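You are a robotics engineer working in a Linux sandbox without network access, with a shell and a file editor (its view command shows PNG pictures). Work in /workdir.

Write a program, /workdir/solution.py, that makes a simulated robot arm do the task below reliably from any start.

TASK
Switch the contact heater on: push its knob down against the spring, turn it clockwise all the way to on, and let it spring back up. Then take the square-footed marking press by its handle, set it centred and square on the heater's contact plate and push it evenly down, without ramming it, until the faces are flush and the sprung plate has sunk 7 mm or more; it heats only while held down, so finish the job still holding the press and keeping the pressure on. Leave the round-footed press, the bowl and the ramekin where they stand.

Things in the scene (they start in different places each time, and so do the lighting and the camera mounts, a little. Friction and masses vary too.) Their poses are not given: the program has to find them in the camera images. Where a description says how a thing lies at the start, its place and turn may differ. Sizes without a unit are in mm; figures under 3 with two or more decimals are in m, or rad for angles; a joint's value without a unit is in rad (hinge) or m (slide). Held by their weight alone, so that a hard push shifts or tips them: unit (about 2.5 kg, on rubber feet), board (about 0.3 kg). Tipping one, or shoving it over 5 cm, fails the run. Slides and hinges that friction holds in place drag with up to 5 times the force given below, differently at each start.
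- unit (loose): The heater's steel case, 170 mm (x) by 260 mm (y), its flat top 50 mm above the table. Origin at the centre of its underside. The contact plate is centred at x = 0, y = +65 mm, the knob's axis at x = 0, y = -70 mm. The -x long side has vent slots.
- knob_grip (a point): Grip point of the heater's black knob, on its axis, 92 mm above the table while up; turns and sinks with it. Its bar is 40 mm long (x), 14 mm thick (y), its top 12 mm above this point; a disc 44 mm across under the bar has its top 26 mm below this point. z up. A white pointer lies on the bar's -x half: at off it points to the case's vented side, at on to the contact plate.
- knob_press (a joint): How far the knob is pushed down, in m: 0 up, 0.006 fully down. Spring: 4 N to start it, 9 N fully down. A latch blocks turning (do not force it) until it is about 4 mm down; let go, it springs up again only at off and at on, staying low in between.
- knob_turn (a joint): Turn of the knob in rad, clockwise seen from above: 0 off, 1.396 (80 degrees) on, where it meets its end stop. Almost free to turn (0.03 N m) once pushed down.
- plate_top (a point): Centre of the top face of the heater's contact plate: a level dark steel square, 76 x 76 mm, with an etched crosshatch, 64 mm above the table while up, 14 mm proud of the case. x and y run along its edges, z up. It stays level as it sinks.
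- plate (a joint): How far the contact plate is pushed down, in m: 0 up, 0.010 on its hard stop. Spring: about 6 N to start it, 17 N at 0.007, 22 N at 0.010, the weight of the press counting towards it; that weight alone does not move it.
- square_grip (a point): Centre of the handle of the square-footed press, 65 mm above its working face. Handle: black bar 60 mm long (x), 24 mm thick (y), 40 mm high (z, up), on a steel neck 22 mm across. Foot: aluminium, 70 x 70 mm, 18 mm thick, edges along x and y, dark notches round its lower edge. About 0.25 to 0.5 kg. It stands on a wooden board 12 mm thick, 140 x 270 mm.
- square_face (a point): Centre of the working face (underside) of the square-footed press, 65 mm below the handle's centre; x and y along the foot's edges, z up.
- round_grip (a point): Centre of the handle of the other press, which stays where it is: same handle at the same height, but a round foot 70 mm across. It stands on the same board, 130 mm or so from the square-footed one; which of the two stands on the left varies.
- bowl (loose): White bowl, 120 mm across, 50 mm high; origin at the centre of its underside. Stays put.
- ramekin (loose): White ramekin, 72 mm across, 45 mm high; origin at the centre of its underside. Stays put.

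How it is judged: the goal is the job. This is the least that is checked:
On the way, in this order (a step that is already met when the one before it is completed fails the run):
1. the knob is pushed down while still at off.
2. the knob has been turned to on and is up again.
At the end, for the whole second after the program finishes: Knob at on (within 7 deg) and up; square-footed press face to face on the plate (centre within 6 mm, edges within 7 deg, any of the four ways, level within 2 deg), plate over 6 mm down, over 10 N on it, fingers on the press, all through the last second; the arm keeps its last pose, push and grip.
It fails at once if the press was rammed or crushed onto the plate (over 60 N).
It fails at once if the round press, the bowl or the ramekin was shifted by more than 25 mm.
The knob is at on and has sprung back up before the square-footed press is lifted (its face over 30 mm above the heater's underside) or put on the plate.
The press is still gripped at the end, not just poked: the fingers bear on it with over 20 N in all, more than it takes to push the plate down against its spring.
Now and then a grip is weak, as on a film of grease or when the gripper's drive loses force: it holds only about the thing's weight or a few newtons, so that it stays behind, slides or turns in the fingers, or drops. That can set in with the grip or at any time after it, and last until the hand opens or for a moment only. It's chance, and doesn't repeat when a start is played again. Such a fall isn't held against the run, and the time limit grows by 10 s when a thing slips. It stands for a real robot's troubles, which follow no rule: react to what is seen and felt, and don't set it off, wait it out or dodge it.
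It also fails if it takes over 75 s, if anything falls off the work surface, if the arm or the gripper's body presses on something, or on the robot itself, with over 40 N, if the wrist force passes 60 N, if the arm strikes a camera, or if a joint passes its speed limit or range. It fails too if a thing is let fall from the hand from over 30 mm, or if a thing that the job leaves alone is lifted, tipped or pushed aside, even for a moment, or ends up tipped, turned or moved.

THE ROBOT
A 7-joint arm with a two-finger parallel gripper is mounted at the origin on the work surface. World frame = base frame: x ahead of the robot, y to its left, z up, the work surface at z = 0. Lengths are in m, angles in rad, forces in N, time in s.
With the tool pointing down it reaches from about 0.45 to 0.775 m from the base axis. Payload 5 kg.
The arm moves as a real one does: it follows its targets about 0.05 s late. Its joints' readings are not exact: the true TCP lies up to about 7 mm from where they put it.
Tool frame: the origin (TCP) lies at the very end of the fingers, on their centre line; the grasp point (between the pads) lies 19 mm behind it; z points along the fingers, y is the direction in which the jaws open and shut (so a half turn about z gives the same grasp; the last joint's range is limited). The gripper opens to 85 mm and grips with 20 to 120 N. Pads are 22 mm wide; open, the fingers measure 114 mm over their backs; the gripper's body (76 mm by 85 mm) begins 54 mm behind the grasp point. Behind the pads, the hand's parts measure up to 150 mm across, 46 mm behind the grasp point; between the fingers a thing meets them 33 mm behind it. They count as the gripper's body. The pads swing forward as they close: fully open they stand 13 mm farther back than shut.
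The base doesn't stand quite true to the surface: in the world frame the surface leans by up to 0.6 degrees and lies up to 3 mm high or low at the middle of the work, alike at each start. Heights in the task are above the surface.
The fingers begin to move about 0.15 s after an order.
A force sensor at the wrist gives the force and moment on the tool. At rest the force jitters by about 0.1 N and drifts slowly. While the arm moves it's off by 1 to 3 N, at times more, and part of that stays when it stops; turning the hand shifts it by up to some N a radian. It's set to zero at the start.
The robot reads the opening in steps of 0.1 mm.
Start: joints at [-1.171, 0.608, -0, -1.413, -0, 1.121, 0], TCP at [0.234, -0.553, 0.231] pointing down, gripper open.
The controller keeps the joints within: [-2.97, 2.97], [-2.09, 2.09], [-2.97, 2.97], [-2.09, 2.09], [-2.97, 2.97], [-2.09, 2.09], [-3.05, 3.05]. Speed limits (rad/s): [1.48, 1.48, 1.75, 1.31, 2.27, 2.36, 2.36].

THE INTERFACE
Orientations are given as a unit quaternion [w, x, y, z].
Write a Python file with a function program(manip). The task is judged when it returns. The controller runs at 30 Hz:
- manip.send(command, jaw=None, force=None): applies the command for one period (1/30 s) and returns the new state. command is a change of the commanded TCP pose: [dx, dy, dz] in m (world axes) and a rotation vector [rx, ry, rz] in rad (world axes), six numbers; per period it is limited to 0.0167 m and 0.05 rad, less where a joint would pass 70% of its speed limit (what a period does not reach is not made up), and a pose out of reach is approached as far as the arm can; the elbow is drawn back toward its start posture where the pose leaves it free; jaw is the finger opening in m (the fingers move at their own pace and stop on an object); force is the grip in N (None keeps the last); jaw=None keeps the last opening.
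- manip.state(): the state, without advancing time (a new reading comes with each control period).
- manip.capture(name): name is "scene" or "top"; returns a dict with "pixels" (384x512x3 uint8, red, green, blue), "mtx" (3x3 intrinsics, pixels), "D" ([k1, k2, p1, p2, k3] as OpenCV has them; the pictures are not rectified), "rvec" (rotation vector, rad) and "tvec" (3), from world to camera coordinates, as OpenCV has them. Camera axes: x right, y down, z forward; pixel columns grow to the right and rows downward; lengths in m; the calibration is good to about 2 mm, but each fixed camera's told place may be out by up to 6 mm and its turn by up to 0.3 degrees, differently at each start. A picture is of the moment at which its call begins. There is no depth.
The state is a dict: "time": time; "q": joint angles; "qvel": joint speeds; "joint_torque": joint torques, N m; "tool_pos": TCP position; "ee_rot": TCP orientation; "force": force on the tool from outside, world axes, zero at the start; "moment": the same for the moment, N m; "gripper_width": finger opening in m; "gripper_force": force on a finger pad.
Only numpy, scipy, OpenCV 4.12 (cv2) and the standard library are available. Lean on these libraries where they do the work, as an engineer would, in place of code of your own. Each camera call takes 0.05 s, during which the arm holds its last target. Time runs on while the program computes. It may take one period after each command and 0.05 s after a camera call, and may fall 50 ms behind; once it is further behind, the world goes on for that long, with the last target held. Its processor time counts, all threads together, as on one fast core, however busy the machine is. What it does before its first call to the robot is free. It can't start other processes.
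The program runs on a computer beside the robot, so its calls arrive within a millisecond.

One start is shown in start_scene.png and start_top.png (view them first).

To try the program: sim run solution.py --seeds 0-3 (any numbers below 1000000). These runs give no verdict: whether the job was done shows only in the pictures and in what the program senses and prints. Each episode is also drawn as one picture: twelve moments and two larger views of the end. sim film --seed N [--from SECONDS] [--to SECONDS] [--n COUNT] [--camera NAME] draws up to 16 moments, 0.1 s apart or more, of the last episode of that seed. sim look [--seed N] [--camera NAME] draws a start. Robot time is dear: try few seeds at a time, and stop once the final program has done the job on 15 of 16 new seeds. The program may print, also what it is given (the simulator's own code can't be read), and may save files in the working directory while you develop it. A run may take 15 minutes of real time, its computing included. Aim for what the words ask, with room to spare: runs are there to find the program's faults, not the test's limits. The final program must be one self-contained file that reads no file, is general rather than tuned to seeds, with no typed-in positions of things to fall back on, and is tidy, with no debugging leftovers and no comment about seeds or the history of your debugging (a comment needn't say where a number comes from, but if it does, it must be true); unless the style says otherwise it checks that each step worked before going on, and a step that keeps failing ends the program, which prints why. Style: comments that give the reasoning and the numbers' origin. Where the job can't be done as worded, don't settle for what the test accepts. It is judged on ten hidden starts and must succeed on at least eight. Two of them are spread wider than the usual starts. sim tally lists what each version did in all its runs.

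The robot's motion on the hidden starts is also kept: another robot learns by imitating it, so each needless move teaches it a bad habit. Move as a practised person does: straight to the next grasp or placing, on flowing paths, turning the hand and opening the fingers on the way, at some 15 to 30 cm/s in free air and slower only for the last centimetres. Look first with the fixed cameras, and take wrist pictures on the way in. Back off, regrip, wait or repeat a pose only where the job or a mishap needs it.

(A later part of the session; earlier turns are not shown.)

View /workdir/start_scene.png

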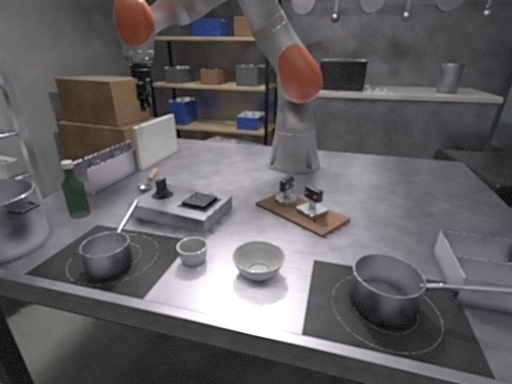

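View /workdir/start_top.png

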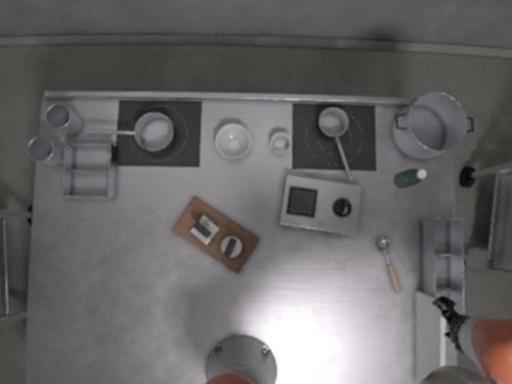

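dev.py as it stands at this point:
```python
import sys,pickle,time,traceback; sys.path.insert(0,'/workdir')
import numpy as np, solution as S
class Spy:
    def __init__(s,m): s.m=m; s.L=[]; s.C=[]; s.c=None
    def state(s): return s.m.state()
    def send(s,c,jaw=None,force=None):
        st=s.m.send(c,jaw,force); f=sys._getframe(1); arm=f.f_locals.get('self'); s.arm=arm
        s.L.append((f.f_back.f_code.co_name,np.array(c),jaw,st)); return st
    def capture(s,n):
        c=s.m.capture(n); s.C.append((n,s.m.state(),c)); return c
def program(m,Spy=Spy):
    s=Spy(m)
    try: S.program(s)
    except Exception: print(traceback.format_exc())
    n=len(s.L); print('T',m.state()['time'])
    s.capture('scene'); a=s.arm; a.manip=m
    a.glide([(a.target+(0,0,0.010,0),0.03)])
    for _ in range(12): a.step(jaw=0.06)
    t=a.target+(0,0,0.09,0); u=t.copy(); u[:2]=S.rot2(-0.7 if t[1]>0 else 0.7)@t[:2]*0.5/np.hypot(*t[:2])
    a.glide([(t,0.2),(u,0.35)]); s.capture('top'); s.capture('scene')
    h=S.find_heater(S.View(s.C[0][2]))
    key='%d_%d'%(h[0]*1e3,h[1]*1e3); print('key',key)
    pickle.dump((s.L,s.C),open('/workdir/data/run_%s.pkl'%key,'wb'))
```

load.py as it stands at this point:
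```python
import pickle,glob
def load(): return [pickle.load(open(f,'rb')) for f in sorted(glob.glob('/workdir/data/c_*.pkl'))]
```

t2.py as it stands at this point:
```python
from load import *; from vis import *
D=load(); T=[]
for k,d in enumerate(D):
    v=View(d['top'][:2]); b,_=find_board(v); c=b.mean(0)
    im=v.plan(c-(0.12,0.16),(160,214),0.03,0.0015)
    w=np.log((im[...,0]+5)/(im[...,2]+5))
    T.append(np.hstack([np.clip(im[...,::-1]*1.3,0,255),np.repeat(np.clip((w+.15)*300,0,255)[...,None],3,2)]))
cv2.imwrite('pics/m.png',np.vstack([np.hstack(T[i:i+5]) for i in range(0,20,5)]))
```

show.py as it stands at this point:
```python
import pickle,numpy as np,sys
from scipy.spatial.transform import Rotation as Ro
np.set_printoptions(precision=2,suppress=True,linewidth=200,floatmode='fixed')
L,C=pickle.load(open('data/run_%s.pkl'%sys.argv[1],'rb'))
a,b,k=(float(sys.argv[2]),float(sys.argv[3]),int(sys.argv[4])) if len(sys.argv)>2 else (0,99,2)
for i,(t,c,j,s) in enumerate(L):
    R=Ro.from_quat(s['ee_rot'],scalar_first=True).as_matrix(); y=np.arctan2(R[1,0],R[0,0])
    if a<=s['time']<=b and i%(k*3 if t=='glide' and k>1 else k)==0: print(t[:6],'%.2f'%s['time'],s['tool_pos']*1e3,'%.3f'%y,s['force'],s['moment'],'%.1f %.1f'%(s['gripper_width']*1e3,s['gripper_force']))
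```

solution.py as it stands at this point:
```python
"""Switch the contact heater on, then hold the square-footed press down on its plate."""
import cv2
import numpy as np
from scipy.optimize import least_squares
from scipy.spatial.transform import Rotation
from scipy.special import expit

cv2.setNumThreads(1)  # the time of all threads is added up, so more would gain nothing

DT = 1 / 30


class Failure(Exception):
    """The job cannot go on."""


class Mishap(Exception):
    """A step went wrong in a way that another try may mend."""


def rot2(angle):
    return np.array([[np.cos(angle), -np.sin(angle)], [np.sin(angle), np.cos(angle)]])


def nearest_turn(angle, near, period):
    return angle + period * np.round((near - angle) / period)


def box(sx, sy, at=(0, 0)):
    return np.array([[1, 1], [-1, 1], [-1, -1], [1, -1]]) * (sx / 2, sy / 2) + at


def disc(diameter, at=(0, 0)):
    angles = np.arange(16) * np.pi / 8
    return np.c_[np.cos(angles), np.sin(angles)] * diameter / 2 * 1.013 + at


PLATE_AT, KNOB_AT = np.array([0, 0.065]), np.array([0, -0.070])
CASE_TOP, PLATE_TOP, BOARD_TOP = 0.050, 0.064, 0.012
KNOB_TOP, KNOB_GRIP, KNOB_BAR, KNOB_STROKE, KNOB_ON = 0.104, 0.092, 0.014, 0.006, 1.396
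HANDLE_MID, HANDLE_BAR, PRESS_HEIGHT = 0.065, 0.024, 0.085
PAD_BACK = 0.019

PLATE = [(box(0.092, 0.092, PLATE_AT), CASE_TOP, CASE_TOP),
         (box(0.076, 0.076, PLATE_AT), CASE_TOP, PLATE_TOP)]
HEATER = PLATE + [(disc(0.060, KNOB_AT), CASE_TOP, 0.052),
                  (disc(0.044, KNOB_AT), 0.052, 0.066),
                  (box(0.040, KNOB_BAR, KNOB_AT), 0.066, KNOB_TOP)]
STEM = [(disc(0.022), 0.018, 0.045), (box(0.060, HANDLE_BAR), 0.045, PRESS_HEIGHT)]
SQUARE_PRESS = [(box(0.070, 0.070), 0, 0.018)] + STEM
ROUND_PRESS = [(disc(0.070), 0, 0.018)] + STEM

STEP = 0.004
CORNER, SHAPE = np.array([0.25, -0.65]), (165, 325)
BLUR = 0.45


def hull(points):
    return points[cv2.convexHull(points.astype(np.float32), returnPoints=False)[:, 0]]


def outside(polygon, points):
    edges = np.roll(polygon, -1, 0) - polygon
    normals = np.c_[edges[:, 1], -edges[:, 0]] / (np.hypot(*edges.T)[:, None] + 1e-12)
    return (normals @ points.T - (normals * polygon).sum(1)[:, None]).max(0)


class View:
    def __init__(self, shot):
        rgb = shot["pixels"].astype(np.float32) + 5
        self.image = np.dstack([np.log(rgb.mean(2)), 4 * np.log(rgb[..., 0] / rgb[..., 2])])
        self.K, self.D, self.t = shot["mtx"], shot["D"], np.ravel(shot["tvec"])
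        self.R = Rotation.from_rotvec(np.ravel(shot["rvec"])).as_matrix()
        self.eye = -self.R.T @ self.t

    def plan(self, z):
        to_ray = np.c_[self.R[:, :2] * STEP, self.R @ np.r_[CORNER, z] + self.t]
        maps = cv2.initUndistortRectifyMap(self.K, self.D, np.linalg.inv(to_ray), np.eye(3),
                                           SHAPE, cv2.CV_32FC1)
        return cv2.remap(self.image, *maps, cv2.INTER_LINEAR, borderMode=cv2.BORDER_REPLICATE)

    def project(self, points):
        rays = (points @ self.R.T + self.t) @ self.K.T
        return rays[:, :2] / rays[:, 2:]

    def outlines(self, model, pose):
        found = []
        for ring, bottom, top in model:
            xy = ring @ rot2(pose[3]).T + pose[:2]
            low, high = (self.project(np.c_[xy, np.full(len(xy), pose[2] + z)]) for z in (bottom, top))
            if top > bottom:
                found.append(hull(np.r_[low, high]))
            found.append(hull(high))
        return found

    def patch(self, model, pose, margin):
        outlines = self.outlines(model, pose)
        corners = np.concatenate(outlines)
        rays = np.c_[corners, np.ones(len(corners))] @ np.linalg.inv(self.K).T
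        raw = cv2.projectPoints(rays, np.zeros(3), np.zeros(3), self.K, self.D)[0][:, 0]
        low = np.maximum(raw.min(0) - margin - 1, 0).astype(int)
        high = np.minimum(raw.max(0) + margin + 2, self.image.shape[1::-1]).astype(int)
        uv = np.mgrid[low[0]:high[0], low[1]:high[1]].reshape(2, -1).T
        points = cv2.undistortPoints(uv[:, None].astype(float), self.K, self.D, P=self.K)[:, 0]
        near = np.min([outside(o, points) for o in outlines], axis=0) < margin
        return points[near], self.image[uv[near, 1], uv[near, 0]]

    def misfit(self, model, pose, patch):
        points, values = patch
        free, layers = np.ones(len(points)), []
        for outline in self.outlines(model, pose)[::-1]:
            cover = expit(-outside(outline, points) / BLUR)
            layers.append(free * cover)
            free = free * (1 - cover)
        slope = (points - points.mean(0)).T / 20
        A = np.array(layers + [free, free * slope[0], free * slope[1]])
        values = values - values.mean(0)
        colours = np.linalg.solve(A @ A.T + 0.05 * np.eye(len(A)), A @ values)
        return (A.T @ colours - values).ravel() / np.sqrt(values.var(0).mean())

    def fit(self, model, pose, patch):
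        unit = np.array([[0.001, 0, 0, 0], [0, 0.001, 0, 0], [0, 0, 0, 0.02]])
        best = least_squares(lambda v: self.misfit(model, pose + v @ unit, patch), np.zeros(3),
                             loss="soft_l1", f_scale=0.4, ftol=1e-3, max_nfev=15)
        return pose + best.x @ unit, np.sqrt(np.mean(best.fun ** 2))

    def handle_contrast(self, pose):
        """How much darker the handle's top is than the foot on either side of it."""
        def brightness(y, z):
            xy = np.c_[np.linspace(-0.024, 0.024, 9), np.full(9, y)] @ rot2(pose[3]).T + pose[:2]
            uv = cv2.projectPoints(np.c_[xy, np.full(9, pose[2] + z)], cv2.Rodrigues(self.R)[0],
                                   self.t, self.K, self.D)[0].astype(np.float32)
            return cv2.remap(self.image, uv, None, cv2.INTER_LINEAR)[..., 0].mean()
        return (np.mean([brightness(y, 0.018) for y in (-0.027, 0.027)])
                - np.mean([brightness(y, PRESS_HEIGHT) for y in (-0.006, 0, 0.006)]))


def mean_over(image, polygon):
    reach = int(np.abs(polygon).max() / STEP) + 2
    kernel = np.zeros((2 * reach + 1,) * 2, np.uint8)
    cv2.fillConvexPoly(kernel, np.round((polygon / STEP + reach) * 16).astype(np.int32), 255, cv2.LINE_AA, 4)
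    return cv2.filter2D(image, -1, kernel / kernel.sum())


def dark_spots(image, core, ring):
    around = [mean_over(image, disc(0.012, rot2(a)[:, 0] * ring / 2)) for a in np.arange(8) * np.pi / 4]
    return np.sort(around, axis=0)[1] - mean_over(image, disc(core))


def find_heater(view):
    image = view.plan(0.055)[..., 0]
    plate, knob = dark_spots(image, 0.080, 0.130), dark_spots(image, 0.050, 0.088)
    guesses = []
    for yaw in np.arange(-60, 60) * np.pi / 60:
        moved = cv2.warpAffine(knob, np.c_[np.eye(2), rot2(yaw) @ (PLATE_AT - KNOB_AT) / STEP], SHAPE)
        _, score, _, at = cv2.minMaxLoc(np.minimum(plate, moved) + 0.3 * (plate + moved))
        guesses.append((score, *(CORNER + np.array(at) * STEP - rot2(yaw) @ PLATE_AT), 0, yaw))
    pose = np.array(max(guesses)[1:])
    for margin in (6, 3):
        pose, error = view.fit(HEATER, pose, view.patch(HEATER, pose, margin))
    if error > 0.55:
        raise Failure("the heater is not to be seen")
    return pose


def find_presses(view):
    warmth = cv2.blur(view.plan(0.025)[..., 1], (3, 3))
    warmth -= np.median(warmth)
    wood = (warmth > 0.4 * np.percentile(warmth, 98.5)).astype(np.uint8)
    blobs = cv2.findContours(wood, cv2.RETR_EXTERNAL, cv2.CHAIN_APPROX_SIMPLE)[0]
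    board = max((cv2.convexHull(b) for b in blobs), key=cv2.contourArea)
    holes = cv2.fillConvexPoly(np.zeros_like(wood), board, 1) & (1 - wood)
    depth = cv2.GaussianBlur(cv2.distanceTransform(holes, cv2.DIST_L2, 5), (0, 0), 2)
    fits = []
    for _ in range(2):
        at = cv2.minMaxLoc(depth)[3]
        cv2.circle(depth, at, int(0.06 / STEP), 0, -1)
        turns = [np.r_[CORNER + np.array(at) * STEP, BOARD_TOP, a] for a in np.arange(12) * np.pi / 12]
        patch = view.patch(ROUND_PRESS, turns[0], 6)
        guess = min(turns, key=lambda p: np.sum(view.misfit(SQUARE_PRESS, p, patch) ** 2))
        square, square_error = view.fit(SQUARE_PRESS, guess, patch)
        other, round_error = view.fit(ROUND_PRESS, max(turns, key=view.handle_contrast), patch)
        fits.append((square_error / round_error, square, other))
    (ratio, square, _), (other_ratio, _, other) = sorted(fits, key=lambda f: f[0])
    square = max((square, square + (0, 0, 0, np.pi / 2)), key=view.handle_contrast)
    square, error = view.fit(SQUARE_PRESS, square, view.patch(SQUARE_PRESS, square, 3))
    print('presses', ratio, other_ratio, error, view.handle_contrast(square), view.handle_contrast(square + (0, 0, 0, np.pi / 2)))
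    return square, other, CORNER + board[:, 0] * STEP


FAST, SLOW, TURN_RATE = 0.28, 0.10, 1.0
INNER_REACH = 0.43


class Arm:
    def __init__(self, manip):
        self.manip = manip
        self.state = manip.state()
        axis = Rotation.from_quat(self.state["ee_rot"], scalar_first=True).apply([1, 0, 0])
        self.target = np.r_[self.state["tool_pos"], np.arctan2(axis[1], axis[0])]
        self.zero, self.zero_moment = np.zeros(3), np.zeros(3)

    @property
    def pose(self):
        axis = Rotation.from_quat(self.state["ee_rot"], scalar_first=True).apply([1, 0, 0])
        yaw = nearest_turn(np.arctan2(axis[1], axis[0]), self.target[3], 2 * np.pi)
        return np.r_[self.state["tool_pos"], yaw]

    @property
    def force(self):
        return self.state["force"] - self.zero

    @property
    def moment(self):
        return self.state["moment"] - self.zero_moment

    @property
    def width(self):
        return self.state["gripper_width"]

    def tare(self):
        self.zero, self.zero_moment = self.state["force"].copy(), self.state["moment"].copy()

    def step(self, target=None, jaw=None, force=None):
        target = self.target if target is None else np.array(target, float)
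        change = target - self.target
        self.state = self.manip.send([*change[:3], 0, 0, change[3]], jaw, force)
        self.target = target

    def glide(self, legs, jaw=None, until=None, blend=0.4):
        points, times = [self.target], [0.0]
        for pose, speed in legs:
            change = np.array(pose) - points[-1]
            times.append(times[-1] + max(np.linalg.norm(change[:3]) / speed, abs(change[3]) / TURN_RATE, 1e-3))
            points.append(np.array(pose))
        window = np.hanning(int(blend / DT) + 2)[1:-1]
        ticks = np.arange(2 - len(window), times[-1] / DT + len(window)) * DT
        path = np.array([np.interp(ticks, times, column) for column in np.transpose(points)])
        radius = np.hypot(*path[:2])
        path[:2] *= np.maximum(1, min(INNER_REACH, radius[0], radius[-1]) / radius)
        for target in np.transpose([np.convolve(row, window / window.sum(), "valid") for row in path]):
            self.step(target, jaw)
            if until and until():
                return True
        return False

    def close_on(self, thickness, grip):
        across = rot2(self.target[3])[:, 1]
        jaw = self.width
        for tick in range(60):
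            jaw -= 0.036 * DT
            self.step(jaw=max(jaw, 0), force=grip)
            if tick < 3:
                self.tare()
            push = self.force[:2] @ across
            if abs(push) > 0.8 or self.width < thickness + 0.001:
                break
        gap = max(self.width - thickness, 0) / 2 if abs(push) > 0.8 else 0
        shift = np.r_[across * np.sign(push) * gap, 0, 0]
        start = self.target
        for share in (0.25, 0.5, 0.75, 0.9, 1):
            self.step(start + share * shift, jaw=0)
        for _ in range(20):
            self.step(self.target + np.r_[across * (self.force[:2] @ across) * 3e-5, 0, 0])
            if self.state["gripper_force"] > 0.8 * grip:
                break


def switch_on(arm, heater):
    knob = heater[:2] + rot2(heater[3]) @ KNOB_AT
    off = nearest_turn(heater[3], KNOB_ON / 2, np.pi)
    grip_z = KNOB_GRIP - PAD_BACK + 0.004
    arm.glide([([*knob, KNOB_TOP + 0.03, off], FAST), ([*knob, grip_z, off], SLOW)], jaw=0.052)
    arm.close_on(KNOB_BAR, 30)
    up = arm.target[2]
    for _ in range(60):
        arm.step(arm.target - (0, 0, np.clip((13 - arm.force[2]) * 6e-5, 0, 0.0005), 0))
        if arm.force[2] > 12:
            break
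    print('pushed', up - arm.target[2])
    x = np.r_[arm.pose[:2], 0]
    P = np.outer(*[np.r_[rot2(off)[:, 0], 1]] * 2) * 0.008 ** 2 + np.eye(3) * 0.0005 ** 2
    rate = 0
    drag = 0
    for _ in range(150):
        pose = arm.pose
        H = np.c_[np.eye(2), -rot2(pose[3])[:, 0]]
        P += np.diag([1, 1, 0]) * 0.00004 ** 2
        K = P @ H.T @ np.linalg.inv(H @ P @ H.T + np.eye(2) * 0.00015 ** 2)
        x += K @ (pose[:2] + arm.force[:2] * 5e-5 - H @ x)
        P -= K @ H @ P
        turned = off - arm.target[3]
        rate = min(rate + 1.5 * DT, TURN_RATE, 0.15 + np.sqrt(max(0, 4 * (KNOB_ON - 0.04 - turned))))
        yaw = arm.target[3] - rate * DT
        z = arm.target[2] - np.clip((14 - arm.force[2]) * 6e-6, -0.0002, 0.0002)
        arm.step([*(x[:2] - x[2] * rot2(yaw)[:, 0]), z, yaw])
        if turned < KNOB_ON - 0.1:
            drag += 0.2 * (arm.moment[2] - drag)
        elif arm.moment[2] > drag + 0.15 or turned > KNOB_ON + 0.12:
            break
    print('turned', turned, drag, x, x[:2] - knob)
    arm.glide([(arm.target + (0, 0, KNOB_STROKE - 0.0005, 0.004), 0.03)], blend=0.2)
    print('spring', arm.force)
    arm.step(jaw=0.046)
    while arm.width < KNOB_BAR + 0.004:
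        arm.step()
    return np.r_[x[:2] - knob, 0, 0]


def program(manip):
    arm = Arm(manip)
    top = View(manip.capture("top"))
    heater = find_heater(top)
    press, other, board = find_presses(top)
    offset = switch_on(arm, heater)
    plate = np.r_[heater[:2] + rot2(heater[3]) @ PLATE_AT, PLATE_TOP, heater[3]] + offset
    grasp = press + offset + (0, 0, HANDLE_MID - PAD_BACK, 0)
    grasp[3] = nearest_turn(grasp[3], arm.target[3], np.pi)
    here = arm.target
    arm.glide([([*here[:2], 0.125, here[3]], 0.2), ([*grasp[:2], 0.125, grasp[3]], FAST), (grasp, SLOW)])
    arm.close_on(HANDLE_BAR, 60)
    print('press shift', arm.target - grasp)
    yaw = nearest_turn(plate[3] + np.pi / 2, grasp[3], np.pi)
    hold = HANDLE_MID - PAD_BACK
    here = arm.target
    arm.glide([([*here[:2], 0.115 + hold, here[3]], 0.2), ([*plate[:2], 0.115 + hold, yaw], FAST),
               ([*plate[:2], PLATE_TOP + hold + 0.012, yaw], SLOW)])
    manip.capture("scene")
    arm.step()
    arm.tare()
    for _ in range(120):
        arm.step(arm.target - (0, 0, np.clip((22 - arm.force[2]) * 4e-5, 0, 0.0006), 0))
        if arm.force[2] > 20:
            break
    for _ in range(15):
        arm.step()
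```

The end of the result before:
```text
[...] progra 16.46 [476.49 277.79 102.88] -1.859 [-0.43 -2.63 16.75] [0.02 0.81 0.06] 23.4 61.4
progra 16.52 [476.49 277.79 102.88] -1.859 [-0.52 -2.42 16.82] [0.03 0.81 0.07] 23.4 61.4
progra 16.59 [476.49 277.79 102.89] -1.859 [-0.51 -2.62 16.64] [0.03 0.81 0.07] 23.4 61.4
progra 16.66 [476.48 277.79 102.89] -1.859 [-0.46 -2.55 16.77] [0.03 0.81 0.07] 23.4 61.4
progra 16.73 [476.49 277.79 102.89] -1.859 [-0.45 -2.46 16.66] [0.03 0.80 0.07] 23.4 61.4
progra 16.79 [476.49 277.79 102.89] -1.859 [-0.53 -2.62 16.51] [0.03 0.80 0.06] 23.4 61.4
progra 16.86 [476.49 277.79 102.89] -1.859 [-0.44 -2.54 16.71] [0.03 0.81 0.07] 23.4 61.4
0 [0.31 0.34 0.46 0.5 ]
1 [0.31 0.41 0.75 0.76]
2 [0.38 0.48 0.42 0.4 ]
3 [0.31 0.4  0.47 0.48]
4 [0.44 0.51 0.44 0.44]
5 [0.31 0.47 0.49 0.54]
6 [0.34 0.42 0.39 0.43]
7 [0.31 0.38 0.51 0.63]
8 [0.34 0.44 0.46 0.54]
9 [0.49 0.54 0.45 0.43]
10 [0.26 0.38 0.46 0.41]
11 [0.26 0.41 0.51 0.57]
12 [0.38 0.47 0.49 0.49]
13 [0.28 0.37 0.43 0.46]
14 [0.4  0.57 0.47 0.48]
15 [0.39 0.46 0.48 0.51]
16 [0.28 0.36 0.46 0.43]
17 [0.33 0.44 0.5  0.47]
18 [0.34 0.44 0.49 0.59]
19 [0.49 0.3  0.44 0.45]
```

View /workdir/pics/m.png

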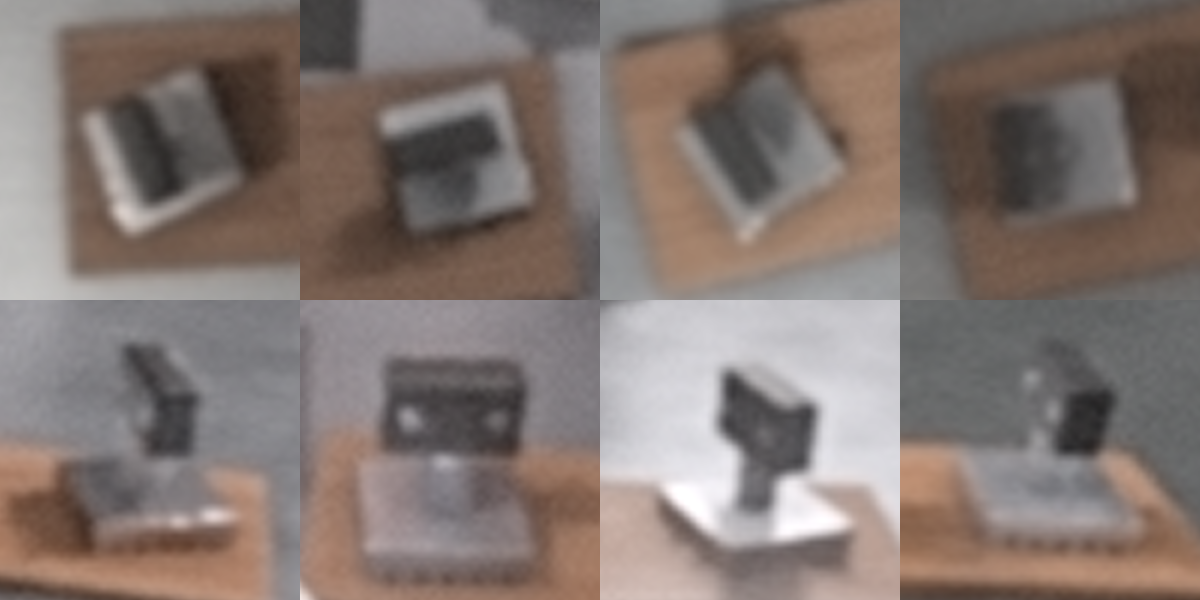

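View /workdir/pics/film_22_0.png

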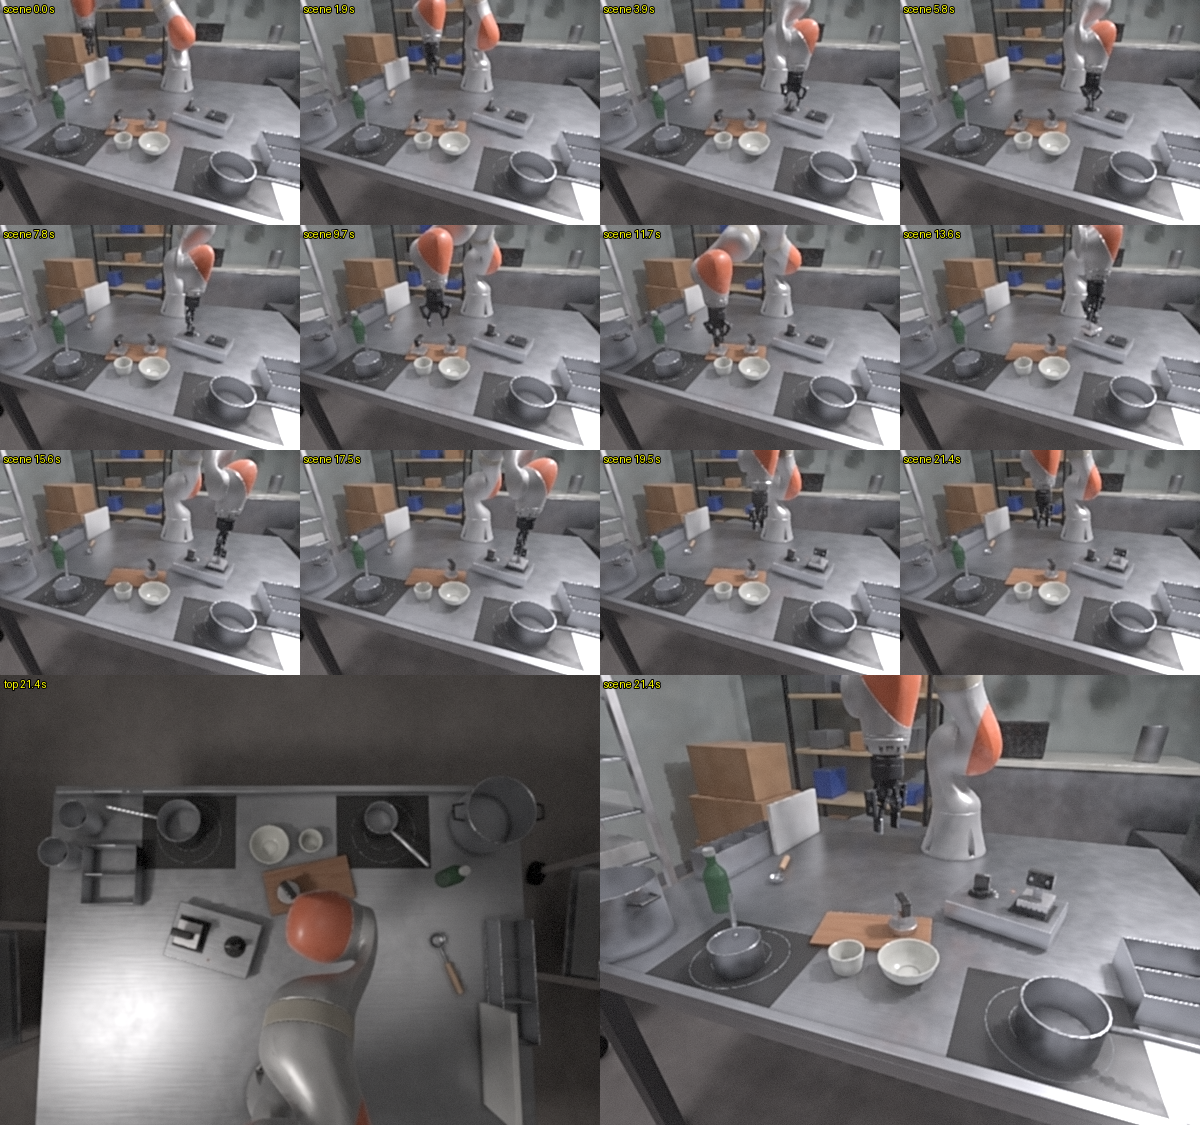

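```bash
cd /workdir; python3 - <<'E'
s=open('solution.py').read()
a=s.index("    square = max((square, square +"); b=s.index("    return square, other, CORNER")
s=s[:a]+'''    patch = view.patch(SQUARE_PRESS, square, 4)
    both = [view.fit(SQUARE_PRESS, square + (0, 0, 0, a), patch) for a in (0, np.pi / 2)]
    square, error = min(both, key=lambda f: np.log(f[1]) - 0.4 * view.handle_contrast(f[0]))
'''+s[b:]
open('solution.py','w').write(s)
E
cat > ev.py <<'E'
import pickle,glob,sys,os
from solution import *
np.set_printoptions(precision=1,suppress=True,linewidth=200)
T=[]
for f in sorted(glob.glob('data/run_*.pkl'),key=os.path.getmtime)[-int(sys.argv[1]):]:
    L,C=pickle.load(open(f,'rb'))
    h=find_heater(View(C[0][2])); v=View(C[-2][2])
    def model(d):
        R=rot2(d[2]*.02)
        return HEATER[:4]+[(box(.04,.014)@rot2(-KNOB_ON).T+KNOB_AT,.066,.104)]+[(r@R.T+PLATE_AT+d[:2]*1e-3,a+.064,b+.064) for r,a,b in SQUARE_PRESS]
    best=None; pa=v.patch(model(np.zeros(3)),h,4)
    for a0 in (0,np.pi/2):
        r=least_squares(lambda x:v.misfit(model(x[3:]+(0,0,a0/.02)),h+[x[0]*1e-3,x[1]*1e-3,0,x[2]*.02],pa),np.zeros(6),loss='soft_l1',f_scale=.4,max_nfev=30)
        if best is None or r.cost<best.cost: best=r
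    x=best.x; print(f[9:-4],'heater moved',x[:3]*(1,1,1.146),'press on plate',x[3:]*(1,1,1.146),'|%.1f|'%np.hypot(*x[3:5]),'rms %.2f'%np.sqrt(np.mean(best.fun**2)))
    col=[]
    for c in (C[-2][2],C[-4][2],C[-3][2]):
        w=View(c); im=cv2.resize(cv2.undistort(c['pixels'],w.K,w.D)[...,::-1],None,fx=5,fy=5,interpolation=cv2.INTER_CUBIC)
        u,y=(w.project(np.r_[h[:2]+rot2(h[3])@PLATE_AT,.1][None])[0]*5).astype(int); col.append(im[y-150:y+150,u-120:u+120])
    T.append(np.vstack(col))
cv2.imwrite('pics/m.png',np.hstack(T[-8:]))
E
sim run dev.py --seeds 2-8; OMP_NUM_THREADS=1 python3 ev.py 8
```

View /workdir/pics/m.png

```text
seed 2: ran (20.94 s, 0.39 s of it while the program computed)
  peaks (forces smoothed over 0.04 s; joint_speed as a share of its limit): {'wrist_N': 23.13, 'joint_speed': 0.55}
  printed:
    pushed 0.006580984867104039
    turned 1.415555037678702 0.06544602272795111 [ 0.42451143  0.11859449 -0.01027479] [-0.01148282 -0.00375275]
    spring [-0.19002305 -0.28778128  3.8126692 ]
    press shift [-0.00143153  0.00049532  0.          0.        ]
    T 16.3417
    key 453_190
seed 3: ran (20.07 s, 0.25 s of it while the program computed)
  peaks (forces smoothed over 0.04 s; joint_speed as a share of its limit): {'wrist_N': 19.68, 'joint_speed': 0.42}
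  printed:
    pushed 0.006683027070772646
    turned 1.4155550376787018 0.09059075075320026 [ 0.48892807 -0.36232512 -0.00525264] [-0.0056084   0.00695096]
    spring [0.21529913 1.09574124 4.54591334]
    press shift [-1.57592081e-06 -1.27338865e-05  0.00000000e+00 -1.38777878e-17]
    T 15.5667
    key 491_-299
seed 4: ran (21.99 s, 0.31 s of it while the program computed)
  peaks (forces smoothed over 0.04 s; joint_speed as a share of its limit): {'wrist_N': 22.63, 'joint_speed': 0.6}
  printed:
    pushed 0.00673506737096316
    turned 1.420555037678702 0.10164574748388261 [ 0.54947756  0.17936123 -0.00224729] [-0.00275564 -0.0021511 ]
    spring [-0.959982    0.62190079  3.88455376]
    press shift [ 1.11948885e-04  3.25404759e-04  0.00000000e+00 -1.11022302e-16]
    T 17.2833
    key 569_249
seed 5: ran (20.12 s, 0.44 s of it while the program computed)
  peaks (forces smoothed over 0.04 s; joint_speed as a share of its limit): {'wrist_N': 22.91, 'joint_speed': 0.43}
  printed:
    pushed 0.006689405264313927
    turned 1.420555037678702 0.10117246537235197 [ 0.44667986 -0.1743834  -0.00514315] [-0.00507798  0.00052711]
    spring [0.44688414 0.90775747 3.78337864]
    press shift [-3.94622784e-05 -5.96370403e-05  0.00000000e+00  0.00000000e+00]
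    T 15.6167
    key 460_-105
seed 6: ran (20.48 s, 0.27 s of it while the program computed)
  peaks (forces smoothed over 0.04 s; joint_speed as a share of its limit): {'wrist_N': 21.4, 'joint_speed': 0.48}
  printed:
    pushed 0.006816857377618751
    turned 1.4255550376787016 0.15674645022835837 [ 0.47640326 -0.34770474 -0.00420354] [-0.00578113  0.00462421]
    spring [0.57729307 1.20148109 4.09649838]
    press shift [0.00314781 0.00060315 0.         0.        ]
    T 16.0583
    key 462_-285
seed 7: ran (20.13 s, 0.32 s of it while the program computed)
  peaks (forces smoothed over 0.04 s; joint_speed as a share of its limit): {'wrist_N': 21.6, 'joint_speed': 0.44}
  printed:
    pushed 0.006774914283390873
    turned 1.415555037678702 0.036660943935948896 [ 0.48101795 -0.34623555 -0.00448959] [-0.00391797  0.00404758]
    spring [0.68681664 0.5775626  4.27736418]
    press shift [-8.89838028e-05  9.55086224e-06  0.00000000e+00 -2.22044605e-16]
    T 15.6083
    key 496_-281
seed 8: ran (21.43 s, 0.28 s of it while the program computed)
  peaks (forces smoothed over 0.04 s; joint_speed as a share of its limit): {'wrist_N': 24.37, 'joint_speed': 0.56}
  printed:
    pushed 0.006699465524537984
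    turned 1.4155550376787018 0.08889564471270729 [ 0.42489857  0.13723039 -0.00705213] [-0.00708451 -0.00140443]
    spring [-1.35193459 -0.50568468  4.13294518]
    press shift [ 4.86535210e-04  2.65927312e-03  0.00000000e+00 -2.77555756e-17]
    T 16.9917
    key 419_207
seed 2 drawn, picture: /workdir/pics/film_29_2.png
seed 3 drawn, picture: /workdir/pics/film_29_3.png
seed 4 drawn, picture: /workdir/pics/film_29_4.png
seed 5 drawn, picture: /workdir/pics/film_29_5.png
seed 6 drawn, picture: /workdir/pics/film_29_6.png
seed 7 drawn, picture: /workdir/pics/film_29_7.png
seed 8 drawn, picture: /workdir/pics/film_29_8.png
7 run
469_219 heater moved [ 0.5 -1.4 -0.7] press on plate [-3.6  5.8  2.4] |6.8| rms 0.42
491_-299 heater moved [-0.  -0.7  0.3] press on plate [ 1.9  3.5 -0.2] |4.0| rms 0.35
460_-105 heater moved [ 0.3  0.7 -0.1] press on plate [-0.5  0.1  1.1] |0.5| rms 0.29
453_190 heater moved [-0.2 -1.8  0.3] press on plate [-0.2  6.6  0.3] |6.6| rms 0.39
569_249 heater moved [ 0.1  0.  -0.6] press on plate [-1.9  0.2  2.3] |1.9| rms 0.27
462_-285 heater moved [ 0.4 -0.8 -0.5] press on plate [-2.2 -2.7 -0.2] |3.5| rms 0.38
496_-281 heater moved [-0.3 -0.9  0.5] press on plate [ 1.9 -1.1  0.8] |2.2| rms 0.40
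419_207 heater moved [ 0.   0.8 -0.5] press on plate [-1.8 -0.1  1.1] |1.8| rms 0.35
```

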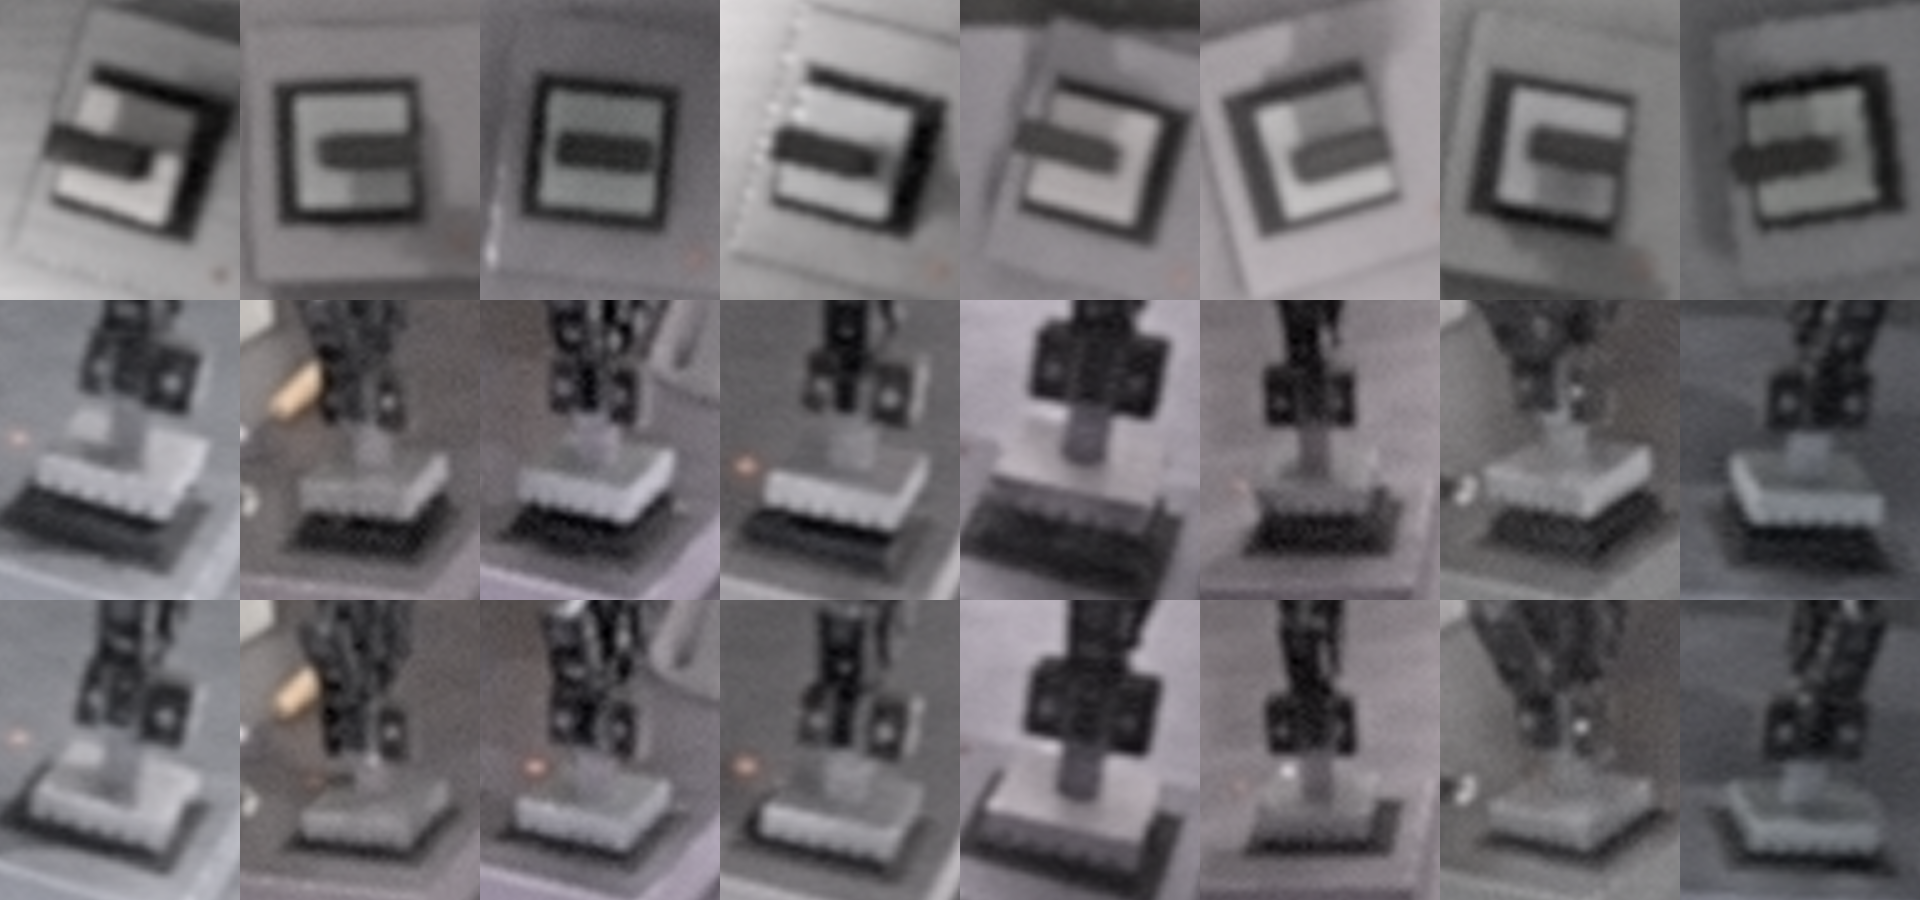

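```bash
cd /workdir; cat > t5.py <<'E'
import pickle,glob,sys,os
from solution import *
from load import load
np.set_printoptions(precision=1,suppress=True,linewidth=200)
D=load(); truth={'469_219':(-3.6,5.8),'491_-299':(1.9,3.5),'460_-105':(-.5,.1),'453_190':(-.2,6.6),'569_249':(-1.9,.2),'462_-285':(-2.2,-2.7),'496_-281':(1.9,-1.1),'419_207':(-1.8,-.1)}
T=[]
def fit2(v,m,p,margin,ch=slice(0,1)):
    pa=v.patch(m(np.zeros(2)) if callable(m) else m,p,margin); pa=(pa[0],pa[1][:,ch])
    f=(lambda x:v.misfit(m(x*1e-3),p,pa)) if callable(m) else (lambda x:v.misfit(m,p+np.r_[x*1e-3,0,0],pa))
    r=least_squares(f,np.zeros(2),loss='soft_l1',f_scale=.4,max_nfev=20,ftol=1e-4)
    return r.x*1e-3,np.sqrt(np.mean(r.fun**2))
for key,tr in truth.items():
    L,C=pickle.load(open('data/run_%s.pkl'%key,'rb'))
    h=find_heater(View(C[0][2]))
    d=[d for d in D if np.allclose(d['top'][0]['tvec'],C[0][2]['tvec'])][0]
    s0=View(d['scene'][0]); s1=View(C[1][2])
    hs=h.copy()
    for m in (7,3): x,e0=fit2(s0,HEATER,hs,m); hs[:2]+=x
    pl=hs[:2]+rot2(h[3])@PLATE_AT; u=pl-s0.eye[:2]; u/=np.linalg.norm(u); lat=np.array([u[1],-u[0]])
    out=[]
    p=np.r_[pl,.064+.011,h[3]+np.pi/2]
    FING=[(box(.022,.040),.046,.14)]
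    for model in (SQUARE_PRESS,SQUARE_PRESS+FING):
        q=p.copy()
        for m in (5,3): x,e=fit2(s1,model,q,m); q[:2]+=x
        out+=[(q[:2]-pl)@lat*1e3,(q[:2]-pl)@u*1e3,e*10]
    def joint(x): return PLATE+[(r@rot2(np.pi/2).T+PLATE_AT+rot2(-h[3])@x,a+.075,b+.075) for r,a,b in SQUARE_PRESS+FING]
    x,e=fit2(s1,joint,hs,4); out+=[x@lat*1e3,x@u*1e3,e*10]
    print(key,(hs-h)[:2]*1e3,'%.2f'%e0,'truth lat %.1f depth %.1f'%((rot2(h[3])@tr)@lat,(rot2(h[3])@tr)@u),np.array(out).reshape(-1,3).tolist().__repr__() and np.array(out))
    col=[]
    for c,w,m in ((d['scene'][0],s0,HEATER),(C[1][2],s1,joint(x))):
        im=cv2.resize(cv2.undistort(c['pixels'],w.K,w.D)[...,::-1],None,fx=6,fy=6,interpolation=cv2.INTER_CUBIC)
        for o in w.outlines(m,hs): cv2.polylines(im,[np.round((o*6+2.5)*16).astype(np.int32)],True,(0,255,0),1,cv2.LINE_AA,4)
        a,y=(w.project(np.r_[pl,.1][None])[0]*6).astype(int); col.append(im[y-180:y+180,a-150:a+150])
    T.append(np.vstack(col))
    g=np.array([[s['time'],s['gripper_force'],s['gripper_width']] for t,_,_,s in L])
cv2.imwrite('pics/m.png',np.vstack([np.hstack(T[:4]),np.hstack(T[4:])]))
E
OMP_NUM_THREADS=1 python3 t5.py
```

View /workdir/pics/m.png

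```text
469_219 [-17.9  -2.4] 0.42 truth lat 6.4 depth 2.4 [ 3.7 15.9  6.   0.9 18.5  6.2  3.   4.5  6. ]
491_-299 [7.3 9.5] 0.40 truth lat 2.4 depth -3.2 [ 2.2 12.2  7.2  1.4 13.2  6.9  2.1  2.3  5.4]
460_-105 [ 1.  -3.4] 0.49 truth lat 0.3 depth 0.4 [-2.5 13.5  7.2  0.9  9.9  7.6  2.2  1.   6.4]
453_190 [2.4 2.1] 0.51 truth lat 6.5 depth -1.0 [ 1.7 11.8  7.4 -6.5 14.6  7.3 -3.1  6.3  6.7]
569_249 [-3.8  1.9] 0.37 truth lat 0.4 depth 1.9 [-1.7 22.3  6.3 -2.1 11.4  6.  -1.8 21.1  5.5]
462_-285 [8.1 3.5] 0.43 truth lat -2.3 depth 2.6 [-5.  22.2  7.1 -4.4 14.6  5.8 -3.4 20.1  5.7]
496_-281 [-1.3  4.9] 0.39 truth lat -2.0 depth -0.9 [-0.3 13.2  6.1 -1.3 13.6  6.  -2.   6.9  5.3]
419_207 [17.1  2.5] 0.44 truth lat -0.6 depth 1.7 [-1.6  6.7  6.2  1.2  8.9  6.7 -0.6  3.   5.9]
```

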